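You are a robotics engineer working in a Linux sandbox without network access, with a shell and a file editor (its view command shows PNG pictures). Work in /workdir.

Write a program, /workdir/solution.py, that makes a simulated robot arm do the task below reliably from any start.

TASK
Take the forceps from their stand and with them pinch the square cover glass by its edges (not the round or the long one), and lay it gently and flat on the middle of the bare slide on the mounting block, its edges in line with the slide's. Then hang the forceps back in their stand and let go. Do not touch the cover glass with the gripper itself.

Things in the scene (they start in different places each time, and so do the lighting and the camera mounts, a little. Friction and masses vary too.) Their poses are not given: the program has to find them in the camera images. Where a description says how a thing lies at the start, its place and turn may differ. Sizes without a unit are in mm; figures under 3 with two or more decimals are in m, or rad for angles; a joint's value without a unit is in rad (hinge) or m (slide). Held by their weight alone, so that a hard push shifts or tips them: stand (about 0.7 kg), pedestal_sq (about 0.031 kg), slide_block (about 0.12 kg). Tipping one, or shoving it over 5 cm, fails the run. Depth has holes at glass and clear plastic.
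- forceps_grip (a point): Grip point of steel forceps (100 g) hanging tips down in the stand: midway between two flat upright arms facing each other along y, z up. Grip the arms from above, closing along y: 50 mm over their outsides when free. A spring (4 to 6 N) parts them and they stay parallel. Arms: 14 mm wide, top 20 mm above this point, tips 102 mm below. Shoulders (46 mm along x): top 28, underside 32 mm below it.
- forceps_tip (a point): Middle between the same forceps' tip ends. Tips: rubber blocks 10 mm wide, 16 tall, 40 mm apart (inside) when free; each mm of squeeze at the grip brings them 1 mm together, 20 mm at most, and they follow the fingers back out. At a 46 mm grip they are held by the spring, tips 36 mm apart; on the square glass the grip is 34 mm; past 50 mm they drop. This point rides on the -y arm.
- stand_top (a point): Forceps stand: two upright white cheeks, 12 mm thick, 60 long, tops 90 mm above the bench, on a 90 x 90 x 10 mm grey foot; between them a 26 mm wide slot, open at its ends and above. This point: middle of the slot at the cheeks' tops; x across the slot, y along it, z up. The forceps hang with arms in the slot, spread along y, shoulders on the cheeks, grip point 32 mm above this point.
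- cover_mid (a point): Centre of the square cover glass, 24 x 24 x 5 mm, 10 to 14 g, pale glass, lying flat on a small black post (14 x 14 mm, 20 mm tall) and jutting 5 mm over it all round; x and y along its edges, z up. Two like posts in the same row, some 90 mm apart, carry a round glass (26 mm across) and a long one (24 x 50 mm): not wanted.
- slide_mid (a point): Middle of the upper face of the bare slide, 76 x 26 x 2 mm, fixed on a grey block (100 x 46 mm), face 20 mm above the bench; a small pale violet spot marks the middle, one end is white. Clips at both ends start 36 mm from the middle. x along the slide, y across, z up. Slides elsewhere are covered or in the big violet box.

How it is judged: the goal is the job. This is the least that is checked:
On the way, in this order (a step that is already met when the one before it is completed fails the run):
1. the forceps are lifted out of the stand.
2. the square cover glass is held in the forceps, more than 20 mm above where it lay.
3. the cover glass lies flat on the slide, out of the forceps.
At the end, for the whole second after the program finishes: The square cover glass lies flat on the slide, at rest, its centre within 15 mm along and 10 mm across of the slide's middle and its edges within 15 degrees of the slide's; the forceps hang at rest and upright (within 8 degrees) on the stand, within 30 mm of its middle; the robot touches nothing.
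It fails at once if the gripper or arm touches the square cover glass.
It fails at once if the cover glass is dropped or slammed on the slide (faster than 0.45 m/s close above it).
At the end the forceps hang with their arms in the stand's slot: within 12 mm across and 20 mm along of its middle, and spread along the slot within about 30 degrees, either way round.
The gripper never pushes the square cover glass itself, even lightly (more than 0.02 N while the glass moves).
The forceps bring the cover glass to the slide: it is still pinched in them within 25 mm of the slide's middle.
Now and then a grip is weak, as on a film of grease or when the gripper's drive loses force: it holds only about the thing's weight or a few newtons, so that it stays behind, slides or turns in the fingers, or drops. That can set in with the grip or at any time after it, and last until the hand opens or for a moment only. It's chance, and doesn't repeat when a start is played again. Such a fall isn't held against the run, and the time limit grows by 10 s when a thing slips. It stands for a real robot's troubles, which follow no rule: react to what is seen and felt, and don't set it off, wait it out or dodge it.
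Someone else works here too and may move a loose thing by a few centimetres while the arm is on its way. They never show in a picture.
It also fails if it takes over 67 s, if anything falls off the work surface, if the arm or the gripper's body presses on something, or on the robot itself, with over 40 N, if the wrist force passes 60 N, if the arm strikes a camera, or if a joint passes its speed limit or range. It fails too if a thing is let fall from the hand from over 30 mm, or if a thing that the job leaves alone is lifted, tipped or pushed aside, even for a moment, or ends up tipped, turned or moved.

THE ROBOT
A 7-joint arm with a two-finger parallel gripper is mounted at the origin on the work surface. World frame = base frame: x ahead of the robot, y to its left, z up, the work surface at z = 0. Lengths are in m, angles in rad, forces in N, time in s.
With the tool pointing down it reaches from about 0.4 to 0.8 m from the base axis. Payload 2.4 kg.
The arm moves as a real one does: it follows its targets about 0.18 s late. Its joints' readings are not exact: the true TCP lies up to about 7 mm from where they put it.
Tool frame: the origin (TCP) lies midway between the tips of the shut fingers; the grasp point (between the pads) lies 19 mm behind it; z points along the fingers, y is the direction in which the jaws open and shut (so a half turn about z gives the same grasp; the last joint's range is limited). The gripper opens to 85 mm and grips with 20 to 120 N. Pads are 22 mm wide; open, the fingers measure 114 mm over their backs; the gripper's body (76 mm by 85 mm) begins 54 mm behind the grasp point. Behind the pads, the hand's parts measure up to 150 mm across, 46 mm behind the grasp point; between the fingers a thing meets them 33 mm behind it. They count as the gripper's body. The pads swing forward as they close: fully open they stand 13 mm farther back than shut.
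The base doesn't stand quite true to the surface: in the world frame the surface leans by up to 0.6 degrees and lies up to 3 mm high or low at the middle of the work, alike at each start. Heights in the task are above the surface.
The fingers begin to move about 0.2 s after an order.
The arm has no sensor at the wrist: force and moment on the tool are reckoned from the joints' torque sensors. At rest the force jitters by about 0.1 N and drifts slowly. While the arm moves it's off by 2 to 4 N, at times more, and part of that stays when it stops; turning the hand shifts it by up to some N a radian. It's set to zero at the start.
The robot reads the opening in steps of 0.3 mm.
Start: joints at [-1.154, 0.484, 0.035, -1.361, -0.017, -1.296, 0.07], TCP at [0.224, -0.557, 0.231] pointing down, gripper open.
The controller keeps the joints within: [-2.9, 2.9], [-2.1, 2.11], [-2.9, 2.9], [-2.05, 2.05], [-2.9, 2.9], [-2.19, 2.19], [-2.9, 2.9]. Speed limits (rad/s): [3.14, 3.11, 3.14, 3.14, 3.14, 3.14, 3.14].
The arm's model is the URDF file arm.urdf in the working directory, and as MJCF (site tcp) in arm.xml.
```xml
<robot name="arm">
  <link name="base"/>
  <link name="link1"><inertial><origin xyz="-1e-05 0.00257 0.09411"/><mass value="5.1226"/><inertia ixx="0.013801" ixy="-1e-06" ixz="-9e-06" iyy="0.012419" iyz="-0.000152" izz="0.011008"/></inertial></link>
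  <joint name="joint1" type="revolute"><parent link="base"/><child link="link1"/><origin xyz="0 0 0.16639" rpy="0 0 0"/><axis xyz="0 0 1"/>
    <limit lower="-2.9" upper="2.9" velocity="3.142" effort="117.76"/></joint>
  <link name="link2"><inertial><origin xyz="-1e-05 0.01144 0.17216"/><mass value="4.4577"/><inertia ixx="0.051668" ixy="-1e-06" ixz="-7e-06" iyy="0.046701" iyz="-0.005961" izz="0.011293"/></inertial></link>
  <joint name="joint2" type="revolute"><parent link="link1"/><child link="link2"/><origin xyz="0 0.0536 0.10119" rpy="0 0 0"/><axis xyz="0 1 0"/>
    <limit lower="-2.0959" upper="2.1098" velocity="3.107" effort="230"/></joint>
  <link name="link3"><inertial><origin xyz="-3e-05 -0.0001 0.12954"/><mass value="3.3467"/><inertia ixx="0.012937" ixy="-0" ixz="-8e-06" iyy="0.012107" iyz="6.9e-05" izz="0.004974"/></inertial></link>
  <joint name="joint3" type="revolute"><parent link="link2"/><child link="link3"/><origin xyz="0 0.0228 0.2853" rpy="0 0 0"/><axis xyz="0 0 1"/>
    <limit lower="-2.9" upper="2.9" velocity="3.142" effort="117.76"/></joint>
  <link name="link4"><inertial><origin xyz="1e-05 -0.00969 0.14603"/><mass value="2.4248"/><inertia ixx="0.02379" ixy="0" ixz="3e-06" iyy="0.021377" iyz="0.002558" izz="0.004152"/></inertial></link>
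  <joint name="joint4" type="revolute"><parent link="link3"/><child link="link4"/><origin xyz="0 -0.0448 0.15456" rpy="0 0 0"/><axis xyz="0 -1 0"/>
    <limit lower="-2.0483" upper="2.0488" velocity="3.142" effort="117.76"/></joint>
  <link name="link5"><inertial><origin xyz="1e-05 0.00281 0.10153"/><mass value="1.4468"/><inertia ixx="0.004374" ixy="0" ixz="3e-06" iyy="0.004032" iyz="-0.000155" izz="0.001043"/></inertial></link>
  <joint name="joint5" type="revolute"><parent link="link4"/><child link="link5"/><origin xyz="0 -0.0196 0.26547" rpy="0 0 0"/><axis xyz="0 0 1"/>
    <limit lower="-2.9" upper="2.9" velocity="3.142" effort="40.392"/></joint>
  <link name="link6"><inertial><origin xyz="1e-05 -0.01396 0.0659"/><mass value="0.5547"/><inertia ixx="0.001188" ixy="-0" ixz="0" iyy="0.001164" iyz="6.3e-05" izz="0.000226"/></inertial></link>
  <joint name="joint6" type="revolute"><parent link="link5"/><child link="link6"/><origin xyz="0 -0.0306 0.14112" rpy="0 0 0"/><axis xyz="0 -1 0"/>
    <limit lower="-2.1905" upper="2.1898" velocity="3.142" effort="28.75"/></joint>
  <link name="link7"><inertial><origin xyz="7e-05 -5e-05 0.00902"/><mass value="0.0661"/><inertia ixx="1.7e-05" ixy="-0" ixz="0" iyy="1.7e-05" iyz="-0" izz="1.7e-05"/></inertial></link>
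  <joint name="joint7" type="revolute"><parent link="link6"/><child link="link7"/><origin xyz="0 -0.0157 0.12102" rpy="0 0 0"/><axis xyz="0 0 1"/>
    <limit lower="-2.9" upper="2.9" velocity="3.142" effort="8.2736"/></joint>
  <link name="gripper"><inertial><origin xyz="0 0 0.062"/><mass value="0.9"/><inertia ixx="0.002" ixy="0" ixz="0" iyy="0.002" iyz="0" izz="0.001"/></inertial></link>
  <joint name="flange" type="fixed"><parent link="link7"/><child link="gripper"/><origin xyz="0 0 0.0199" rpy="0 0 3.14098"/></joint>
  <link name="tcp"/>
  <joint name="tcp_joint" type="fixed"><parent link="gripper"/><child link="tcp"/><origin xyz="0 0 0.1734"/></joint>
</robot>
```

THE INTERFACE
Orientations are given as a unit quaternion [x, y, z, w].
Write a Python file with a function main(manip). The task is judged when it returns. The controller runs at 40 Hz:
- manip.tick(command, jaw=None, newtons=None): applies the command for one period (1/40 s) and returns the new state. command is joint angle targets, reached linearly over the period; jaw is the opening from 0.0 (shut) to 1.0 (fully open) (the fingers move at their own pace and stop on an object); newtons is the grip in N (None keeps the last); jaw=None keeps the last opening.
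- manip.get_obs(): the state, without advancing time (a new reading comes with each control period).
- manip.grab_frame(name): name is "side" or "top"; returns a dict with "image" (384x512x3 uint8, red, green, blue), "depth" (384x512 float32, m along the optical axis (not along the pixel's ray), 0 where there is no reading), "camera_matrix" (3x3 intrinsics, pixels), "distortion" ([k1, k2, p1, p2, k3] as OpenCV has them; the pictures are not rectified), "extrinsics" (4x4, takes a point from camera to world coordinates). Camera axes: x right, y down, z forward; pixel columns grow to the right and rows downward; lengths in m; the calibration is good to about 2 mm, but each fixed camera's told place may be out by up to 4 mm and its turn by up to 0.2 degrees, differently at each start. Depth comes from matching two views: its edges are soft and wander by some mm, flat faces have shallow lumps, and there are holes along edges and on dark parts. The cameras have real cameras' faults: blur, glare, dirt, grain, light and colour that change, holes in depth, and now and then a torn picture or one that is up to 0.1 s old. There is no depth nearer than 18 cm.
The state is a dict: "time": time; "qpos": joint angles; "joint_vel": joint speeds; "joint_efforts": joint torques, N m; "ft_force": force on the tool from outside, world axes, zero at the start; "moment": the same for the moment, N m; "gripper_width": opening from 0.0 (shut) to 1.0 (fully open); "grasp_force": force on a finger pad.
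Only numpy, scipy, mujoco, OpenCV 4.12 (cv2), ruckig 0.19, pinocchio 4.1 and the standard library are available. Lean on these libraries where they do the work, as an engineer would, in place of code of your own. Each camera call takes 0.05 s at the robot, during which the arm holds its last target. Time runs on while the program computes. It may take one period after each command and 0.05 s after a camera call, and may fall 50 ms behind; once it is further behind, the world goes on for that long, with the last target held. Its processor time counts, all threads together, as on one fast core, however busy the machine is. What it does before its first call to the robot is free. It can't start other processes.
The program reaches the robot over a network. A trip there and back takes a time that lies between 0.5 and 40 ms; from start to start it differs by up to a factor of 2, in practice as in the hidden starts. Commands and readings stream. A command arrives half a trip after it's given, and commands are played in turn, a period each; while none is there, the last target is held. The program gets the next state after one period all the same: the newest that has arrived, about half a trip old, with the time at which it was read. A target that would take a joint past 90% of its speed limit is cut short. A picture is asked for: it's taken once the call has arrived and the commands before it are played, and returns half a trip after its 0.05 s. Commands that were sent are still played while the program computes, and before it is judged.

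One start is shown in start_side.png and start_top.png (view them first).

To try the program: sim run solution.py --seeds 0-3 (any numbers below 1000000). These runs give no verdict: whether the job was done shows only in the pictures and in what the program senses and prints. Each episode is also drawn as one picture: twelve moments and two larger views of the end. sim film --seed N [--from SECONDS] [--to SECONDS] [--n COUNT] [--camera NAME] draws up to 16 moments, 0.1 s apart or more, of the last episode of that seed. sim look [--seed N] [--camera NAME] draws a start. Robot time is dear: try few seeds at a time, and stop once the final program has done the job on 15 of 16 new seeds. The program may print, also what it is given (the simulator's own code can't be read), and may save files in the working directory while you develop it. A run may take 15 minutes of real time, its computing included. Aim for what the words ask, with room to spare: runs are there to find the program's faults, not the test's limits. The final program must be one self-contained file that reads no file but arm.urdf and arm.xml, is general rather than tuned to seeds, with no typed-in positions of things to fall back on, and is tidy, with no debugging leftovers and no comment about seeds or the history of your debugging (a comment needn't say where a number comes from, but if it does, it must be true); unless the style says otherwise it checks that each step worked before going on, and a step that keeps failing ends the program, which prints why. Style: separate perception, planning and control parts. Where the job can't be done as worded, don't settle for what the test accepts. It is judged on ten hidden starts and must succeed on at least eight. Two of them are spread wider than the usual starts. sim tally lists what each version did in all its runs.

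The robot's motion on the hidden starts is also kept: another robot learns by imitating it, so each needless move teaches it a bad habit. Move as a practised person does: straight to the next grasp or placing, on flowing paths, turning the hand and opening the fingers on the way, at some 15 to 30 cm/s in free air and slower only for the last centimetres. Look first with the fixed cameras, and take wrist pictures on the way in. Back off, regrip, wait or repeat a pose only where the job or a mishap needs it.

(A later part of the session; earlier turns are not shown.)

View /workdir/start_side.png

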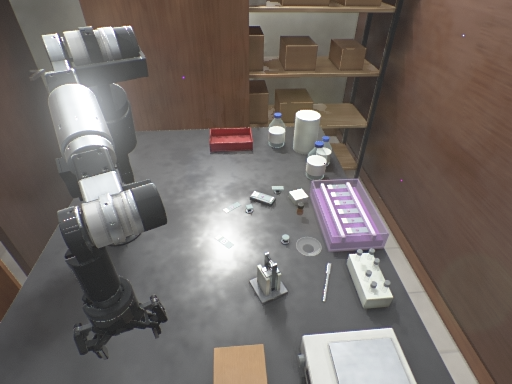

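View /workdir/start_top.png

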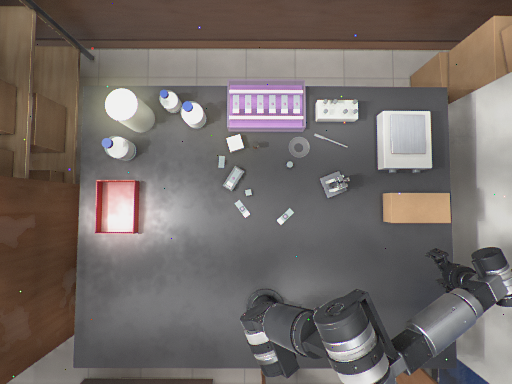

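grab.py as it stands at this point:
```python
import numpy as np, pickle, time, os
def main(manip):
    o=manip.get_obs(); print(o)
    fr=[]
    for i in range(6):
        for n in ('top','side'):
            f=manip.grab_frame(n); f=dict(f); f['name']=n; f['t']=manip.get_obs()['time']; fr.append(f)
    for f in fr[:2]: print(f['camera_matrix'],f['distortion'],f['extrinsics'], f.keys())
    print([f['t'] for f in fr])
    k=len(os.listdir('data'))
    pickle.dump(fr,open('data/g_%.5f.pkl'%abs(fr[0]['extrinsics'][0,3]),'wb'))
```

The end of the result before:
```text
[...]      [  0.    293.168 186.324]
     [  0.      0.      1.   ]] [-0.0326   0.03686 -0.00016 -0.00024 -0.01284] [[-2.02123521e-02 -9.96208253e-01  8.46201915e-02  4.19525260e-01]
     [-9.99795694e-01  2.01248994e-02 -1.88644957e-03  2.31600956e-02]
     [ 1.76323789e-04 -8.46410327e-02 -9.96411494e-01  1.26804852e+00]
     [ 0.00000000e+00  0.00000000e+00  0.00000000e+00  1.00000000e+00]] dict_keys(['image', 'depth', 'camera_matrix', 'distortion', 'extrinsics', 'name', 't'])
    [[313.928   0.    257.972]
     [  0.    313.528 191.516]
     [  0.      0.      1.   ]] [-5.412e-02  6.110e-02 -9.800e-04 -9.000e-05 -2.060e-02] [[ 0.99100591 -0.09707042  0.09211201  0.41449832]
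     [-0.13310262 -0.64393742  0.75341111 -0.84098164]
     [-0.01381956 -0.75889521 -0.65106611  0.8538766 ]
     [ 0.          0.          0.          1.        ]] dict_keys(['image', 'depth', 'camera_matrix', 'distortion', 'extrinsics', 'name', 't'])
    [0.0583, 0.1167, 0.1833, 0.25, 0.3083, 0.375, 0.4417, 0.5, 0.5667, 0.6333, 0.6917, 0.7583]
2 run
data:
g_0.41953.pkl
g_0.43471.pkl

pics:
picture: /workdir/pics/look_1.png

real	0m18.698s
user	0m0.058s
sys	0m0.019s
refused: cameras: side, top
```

```bash
cd /workdir; for s in 2 3 4 5 6 7; do sim look --seed $s --camera top; done; ls pics; python3 -c "
import cv2,glob
for f in glob.glob('pics/*'): print(f,cv2.imread(f).shape)"
```

View /workdir/pics/look_1.png

```text
picture: /workdir/pics/look_3.png
picture: /workdir/pics/look_4.png
picture: /workdir/pics/look_5.png
picture: /workdir/pics/look_6.png
picture: /workdir/pics/look_7.png
picture: /workdir/pics/look_8.png
look_1.png
look_3.png
look_4.png
look_5.png
look_6.png
look_7.png
look_8.png
pics/look_5.png (384, 512, 3)
pics/look_8.png (384, 512, 3)
pics/look_4.png (384, 512, 3)
pics/look_3.png (384, 512, 3)
pics/look_6.png (384, 512, 3)
pics/look_7.png (384, 512, 3)
pics/look_1.png (384, 512, 3)
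```

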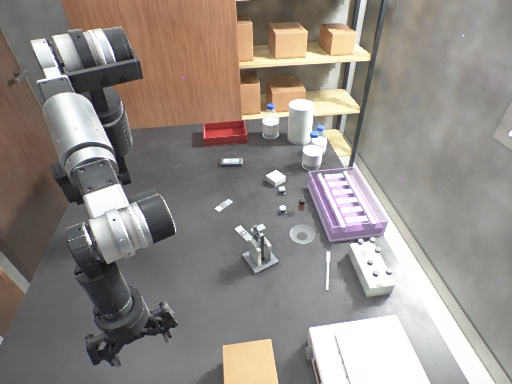

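```bash
cd /workdir; python3 -c "
import cv2,numpy as np
ims=[cv2.resize(cv2.imread('pics/look_%d.png'%i)[60:290,130:430],None,fx=2.2,fy=2.2,interpolation=cv2.INTER_CUBIC) for i in range(3,9)]
cv2.imwrite('z1.png',np.vstack([np.hstack(ims[:3]),np.hstack(ims[3:])]))
import pickle
fr=pickle.load(open('data/g_0.43471.pkl','rb'))
out=[]
for f in fr[:2]+fr[2:4]:
    d=f['depth'];K=f['camera_matrix'];T=f['extrinsics']
    u,v=np.meshgrid(np.arange(512),np.arange(384))
    p=cv2.undistortPoints(np.stack([u,v],-1).reshape(-1,1,2).astype(float),K,np.array(f['distortion'])).reshape(384,512,2)
    P=np.dstack([p*d[...,None],d])@T[:3,:3].T+T[:3,3]
    z=np.clip((P[...,2]+.02)/.14*255,0,255).astype(np.uint8)
    c=cv2.applyColorMap(z,cv2.COLORMAP_TURBO);c[d==0]=0
    out.append(cv2.resize(c[110:320,170:400],None,fx=3.5,fy=3.5,interpolation=cv2.INTER_NEAREST))
cv2.imwrite('z2.png',np.vstack([np.hstack(out[:2]),np.hstack(out[2:])]))
"
```

View /workdir/z1.png

View /workdir/z2.png

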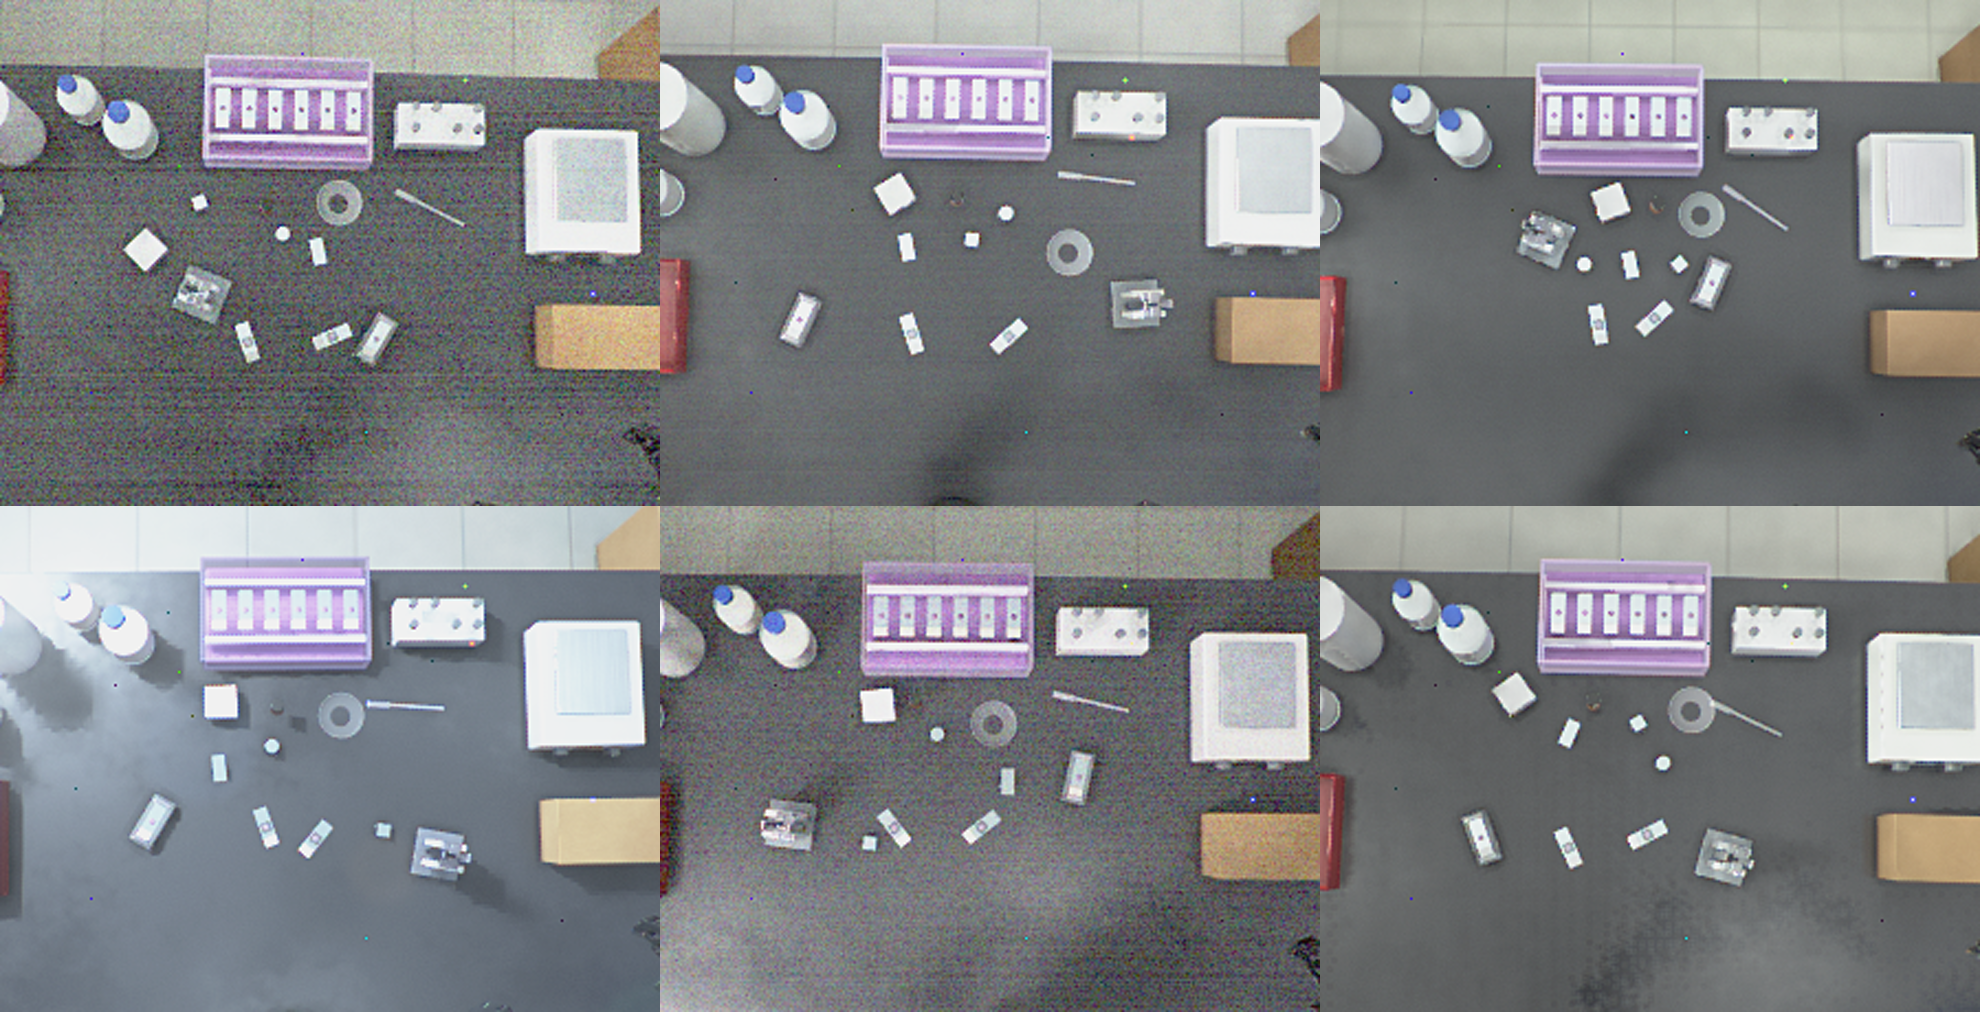

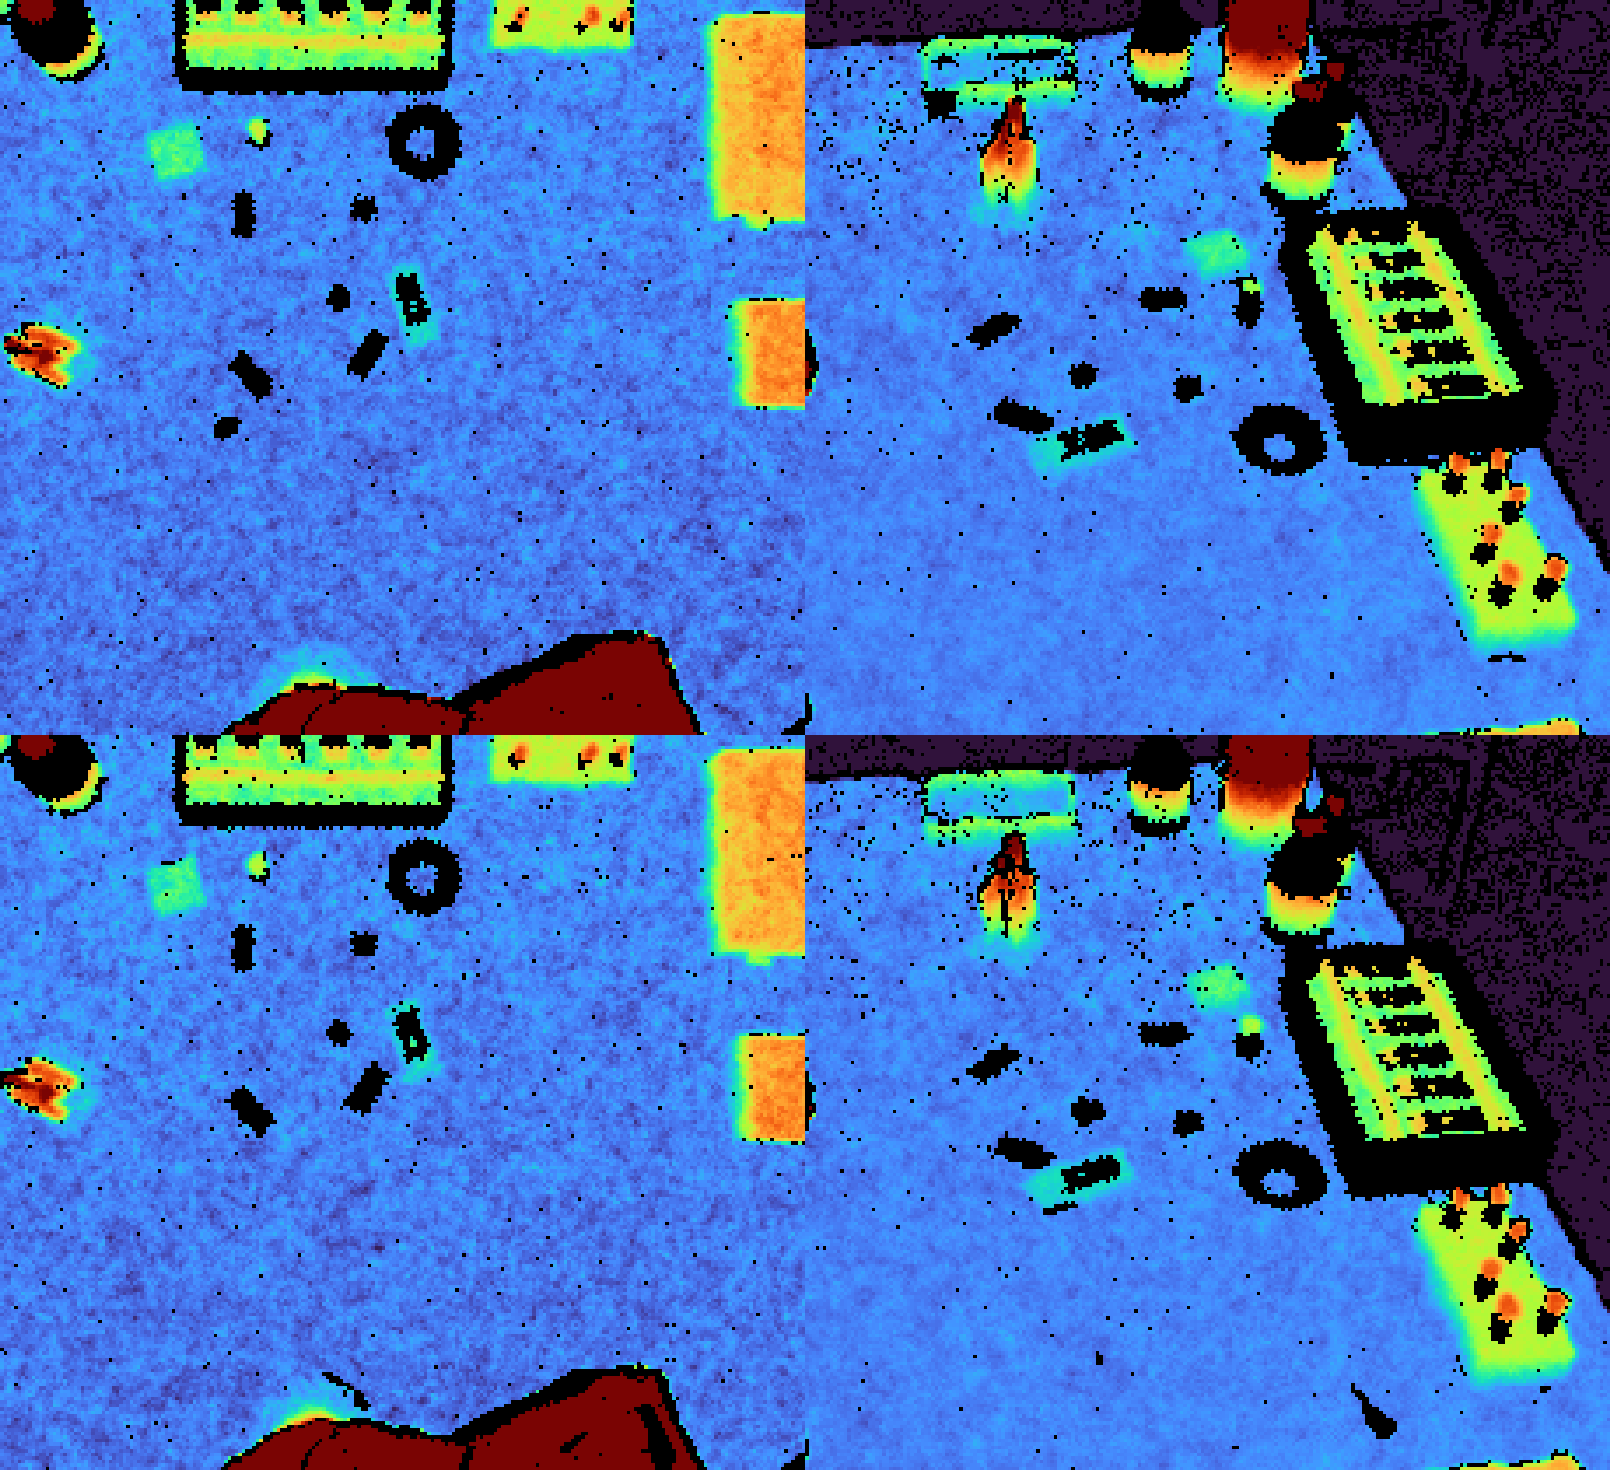

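```bash
cd /workdir; rm pics/*; mkdir -p looks; for s in $(seq 8 31); do for c in top side; do p=$(sim look --seed $s --camera $c | awk '{print $2}'); mv $p looks/${c}_$s.png; done; done; python3 -c "
import cv2,numpy as np
for c,sl in (('top',np.s_[100:260,140:400]),('side',np.s_[120:330,160:360])):
  ims=[cv2.resize(cv2.imread('looks/%s_%d.png'%(c,i))[sl],None,fx=1.6,fy=1.6,interpolation=cv2.INTER_CUBIC) for i in range(8,32)]
  n=4 if c=='top' else 6
  cv2.imwrite('z_%s.png'%c,np.vstack([np.hstack(ims[i:i+n]) for i in range(0,24,n)]))
"
```

View /workdir/z_top.png

View /workdir/z_side.png

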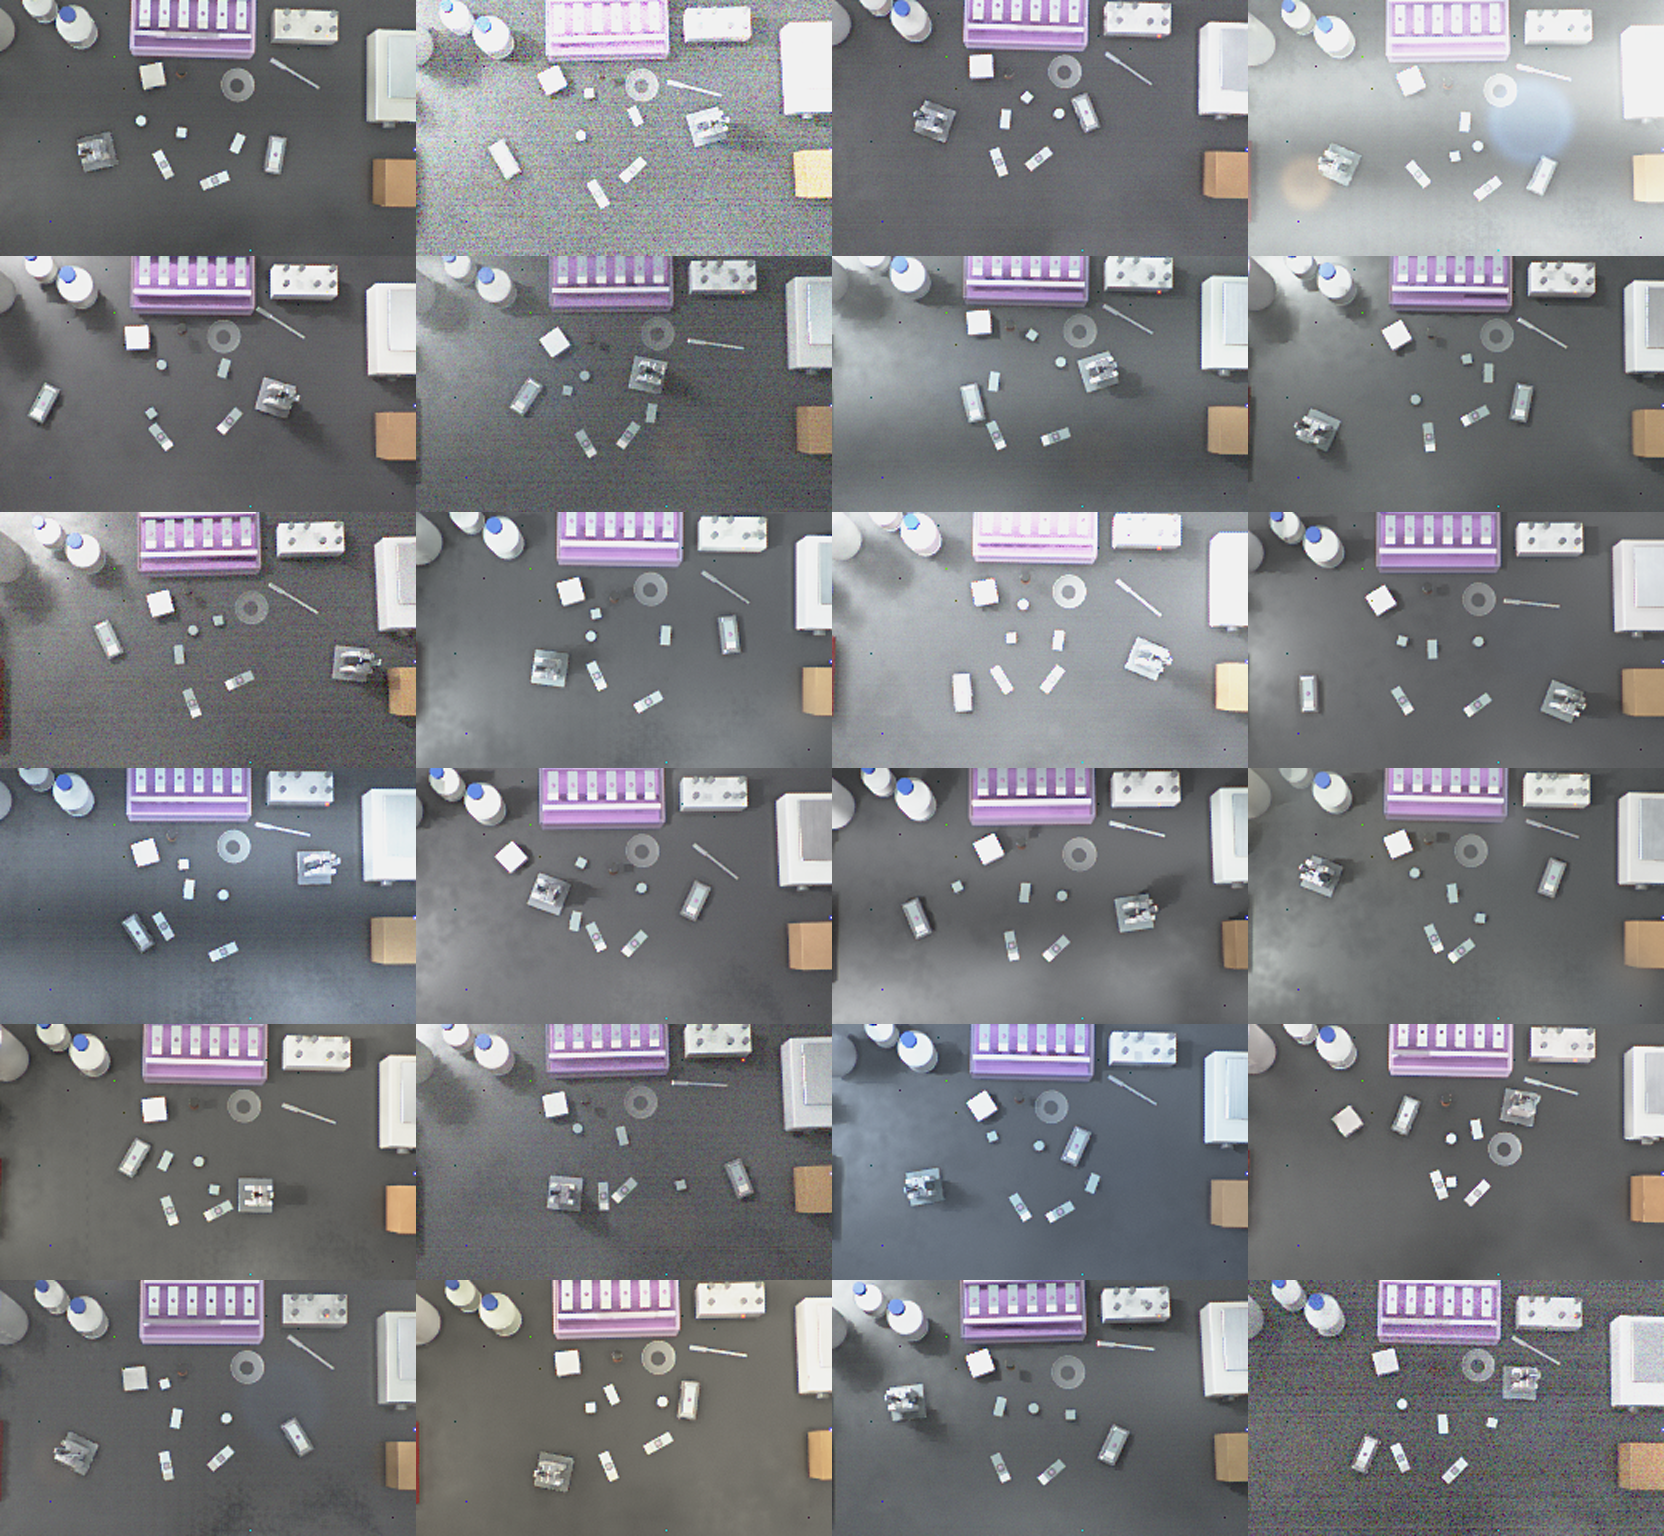

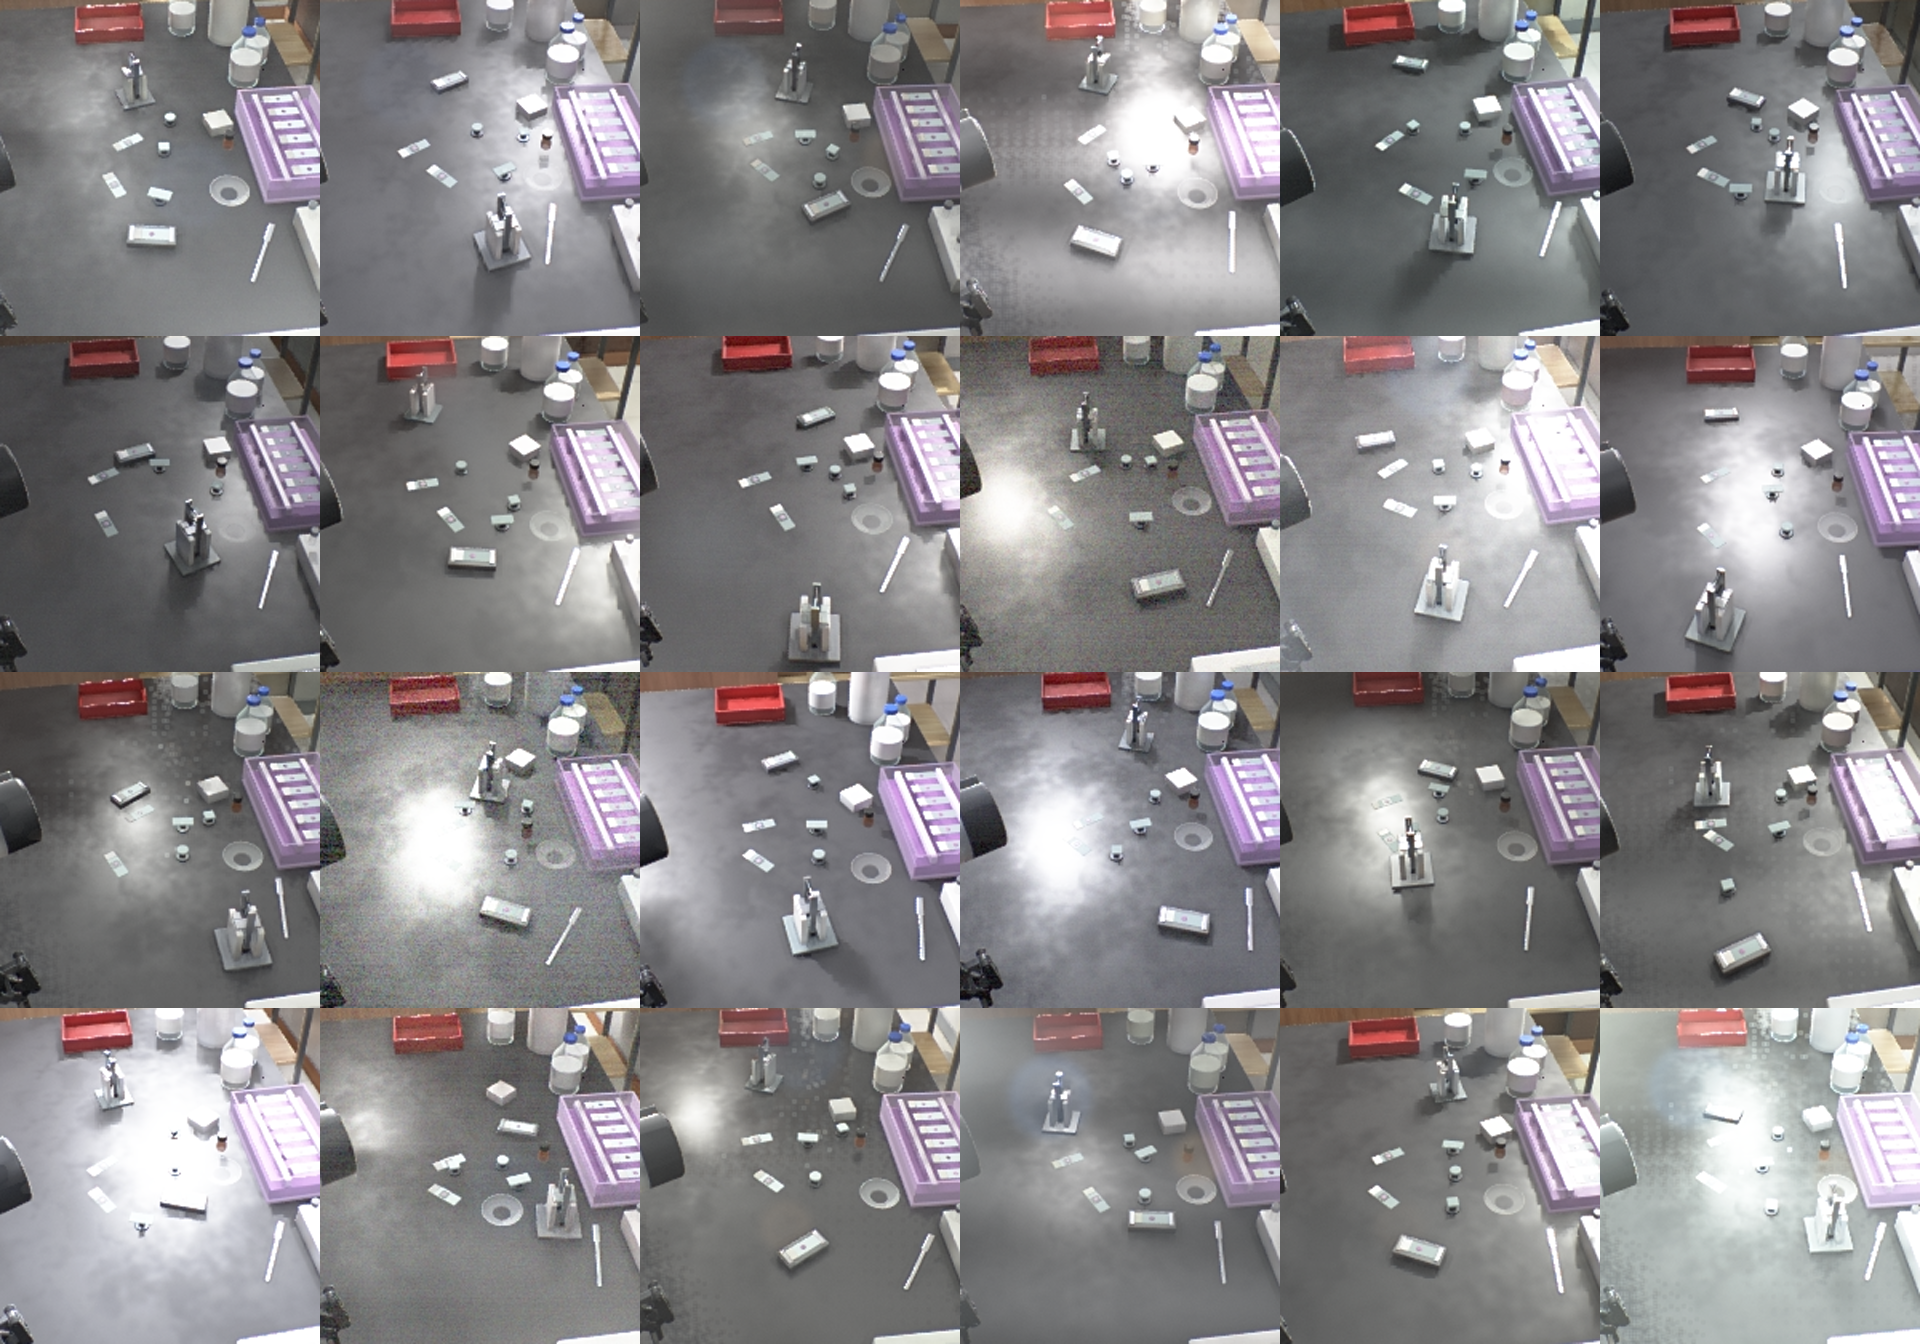

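```bash
cd /workdir; mv data/g_0.43471.pkl data/s0.pkl; mv data/g_0.41953.pkl data/s1.pkl; cat > grab.py <<'E'
import numpy as np, pickle
def main(manip):
    fr=[]
    for i in range(6):
        for n in ('top','side'):
            f=dict(manip.grab_frame(n)); f['name']=n; fr.append(f)
    pickle.dump(fr,open('data/new.pkl','wb'))
E
for s in 2 4 6 9 11 13 16 18 21 26 27 31; do sim run grab.py --seeds $s | head -1; mv data/new.pkl data/s$s.pkl; done; ls pics
cat > util.py <<'E'
import numpy as np, pickle, cv2, glob
def load(s): return pickle.load(open('data/s%d.pkl'%s,'rb'))
SEEDS=sorted(int(f[6:-4]) for f in glob.glob('data/s*.pkl'))
def cloud(f,d=None):
    d=f['depth'] if d is None else d;K=f['camera_matrix'];T=f['extrinsics']
    u,v=np.meshgrid(np.arange(512),np.arange(384))
    p=cv2.undistortPoints(np.stack([u,v],-1).reshape(-1,1,2).astype(float),K,np.array(f['distortion'])).reshape(384,512,2)
    return np.dstack([p*d[...,None],d])@T[:3,:3].T+T[:3,3]
def grid(ims,n):
    ims=list(ims)
    while len(ims)%n: ims.append(np.zeros_like(ims[0]))
    return np.vstack([np.hstack(ims[i:i+n]) for i in range(0,len(ims),n)])
E
python3 -c "
from util import *
np.set_printoptions(precision=4,suppress=True)
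for s in SEEDS:
  fr=load(s);o=[]
  for c in (0,1):
    D=np.array([f['depth'] for f in fr[c::2]]);d=np.median(D,0);P=cloud(fr[c],d)
    m=(d>0)&(P[...,0]>.3)&(P[...,0]<.75)&(abs(P[...,1])<.4)&(abs(P[...,2])<.012)
    Q=P[m];A=np.c_[Q[:,0]-.55,Q[:,1],np.ones(len(Q))];w=np.linalg.lstsq(A,Q[:,2],rcond=None)[0]
    k=abs(A@w-Q[:,2])<.004;w=np.linalg.lstsq(A[k],Q[k,2],rcond=None)[0]
    o+=[w*1000,round(1000*np.std(A[k]@w-Q[k,2]),2), np.round([1000*np.mean((x-d)[m&(x>0)]) for x in D],1)]
  print(s,*o)
"
```

```text
seed 2: ran (2.07 s)
seed 4: ran (2.09 s)
seed 6: ran (2.01 s)
seed 9: ran (2.09 s)
seed 11: ran (2.02 s)
seed 13: ran (2.07 s)
seed 16: ran (2.02 s)
seed 18: ran (2.01 s)
seed 21: ran (2.02 s)
seed 26: ran (2.02 s)
seed 27: ran (2.07 s)
seed 31: ran (2.09 s)
0 [6.5223 0.7183 3.1413] 1.88 [ 0.1  0.1  0.   0.1  0.1 -0.1] [3.3252 0.8729 3.6653] 1.57 [ 0.2 -0.1 -0.   0.1  0.   0.1]
1 [ 6.5651  2.3635 -0.4284] 1.91 [ 0.2 -0.1  0.   0.2 -0.1  0.1] [ 5.1148 -1.0786 -0.6645] 1.63 [ 0.2 -0.  -0.1  0.3  0.   0.1]
2 [ 8.7942 -1.53    4.6122] 1.89 [-0.   0.   0.1  0.1  0.1  0.1] [11.5669  0.5661  1.9477] 1.71 [ 0.1 -0.   0.1  0.  -0.   0.3]
4 [ 6.4758 -1.6522  0.4692] 1.89 [ 0.  -0.1  0.2  0.1  0.1  0.1] [ 6.1864  1.5728 -1.97  ] 1.7 [ 0.   0.1  0.2  0.3  0.2 -0.2]
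6 [ 8.3125 -4.7423  2.3059] 1.88 [ 0.1  0.  -0.   0.2 -0.1  0.1] [ 9.0384 -2.3078  1.5975] 1.69 [ 0.3 -0.  -0.   0.1  0.   0.1]
9 [ 8.1466 -1.0151 -2.6412] 1.91 [-0.1  0.1  0.2  0.2  0.1 -0. ] [ 5.2126  2.3179 -2.7866] 1.63 [0.  0.1 0.  0.2 0.1 0.2]
11 [ 4.7256 -2.1906  3.7229] 1.91 [ 0.1  0.2 -0.2  0.2  0.1  0. ] [5.7328 0.7131 7.6359] 1.67 [-0.1  0.2  0.3  0.1 -0.1  0.1]
13 [ 8.5612 -2.2747  4.665 ] 1.89 [ 0.   0.1 -0.1  0.1  0.2  0. ] [ 3.6941 -0.5321  3.6085] 1.7 [ 0.   0.2  0.1  0.  -0.1  0.2]
16 [ 7.9232 -3.3294 -1.7176] 1.88 [ 0.3  0.1  0.1  0.   0.  -0. ] [ 9.4399 -1.225   0.622 ] 1.68 [0.1 0.1 0.3 0.  0.  0.1]
18 [6.3803 0.7329 0.3661] 1.88 [-0.   0.   0.1  0.1  0.   0.1] [7.5709 1.9708 5.5   ] 1.68 [ 0.1 -0.1  0.1 -0.   0.1  0.2]
21 [8.9513 2.318  2.3864] 1.86 [ 0.  -0.   0.   0.   0.1  0.1] [ 6.9261 -0.3623 -2.2929] 1.65 [ 0.  -0.   0.3 -0.2  0.1  0.2]
26 [5.7086 1.2927 0.9085] 1.92 [ 0.2 -0.  -0.1  0.2 -0.1  0.1] [ 9.8822 -0.0753 -0.3079] 1.67 [0.  0.1 0.1 0.2 0.1 0. ]
27 [ 7.8065 -4.2243  5.5286] 1.89 [ 0.2  0.1  0.1  0.  -0.  -0. ] [ 7.4645 -1.8412 -3.9279] 1.67 [0.3 0.1 0.  0.1 0.2 0.1]
31 [10.2721  0.6018  0.5844] 1.89 [ 0.   0.1  0.1  0.1  0.3 -0.2] [ 4.5768 -1.7714  2.5238] 1.66 [ 0.1  0.1  0.2 -0.   0.  -0. ]
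```

```bash
cd /workdir; python3 -c "
from util import *
ims=[]
for s in [0,1,4,6,13,16,21,26]:
  fr=load(s)
  P=cloud(fr[0],np.median([f['depth'] for f in fr[::2]],0));m=(P[...,2]>.08)&(P[...,2]<.15)&(P[...,0]>.35)&(P[...,0]<.72)&(abs(P[...,1])<.42)
  c=np.median(P[m],0);c[2]=.07
  for k in (0,1):
    f=fr[k];T=np.linalg.inv(f['extrinsics']);q=f['camera_matrix']@(T[:3,:3]@c+T[:3,3]);u,v=(q[:2]/q[2]).astype(int)
    I=np.mean([g['image'] for g in fr[k::2]],0).astype(np.uint8)[v-30:v+30,u-25:u+25,::-1]
    ims.append(cv2.resize(I,None,fx=7,fy=7,interpolation=cv2.INTER_CUBIC))
cv2.imwrite('z1.png',grid(ims,4))
"
```

View /workdir/z1.png

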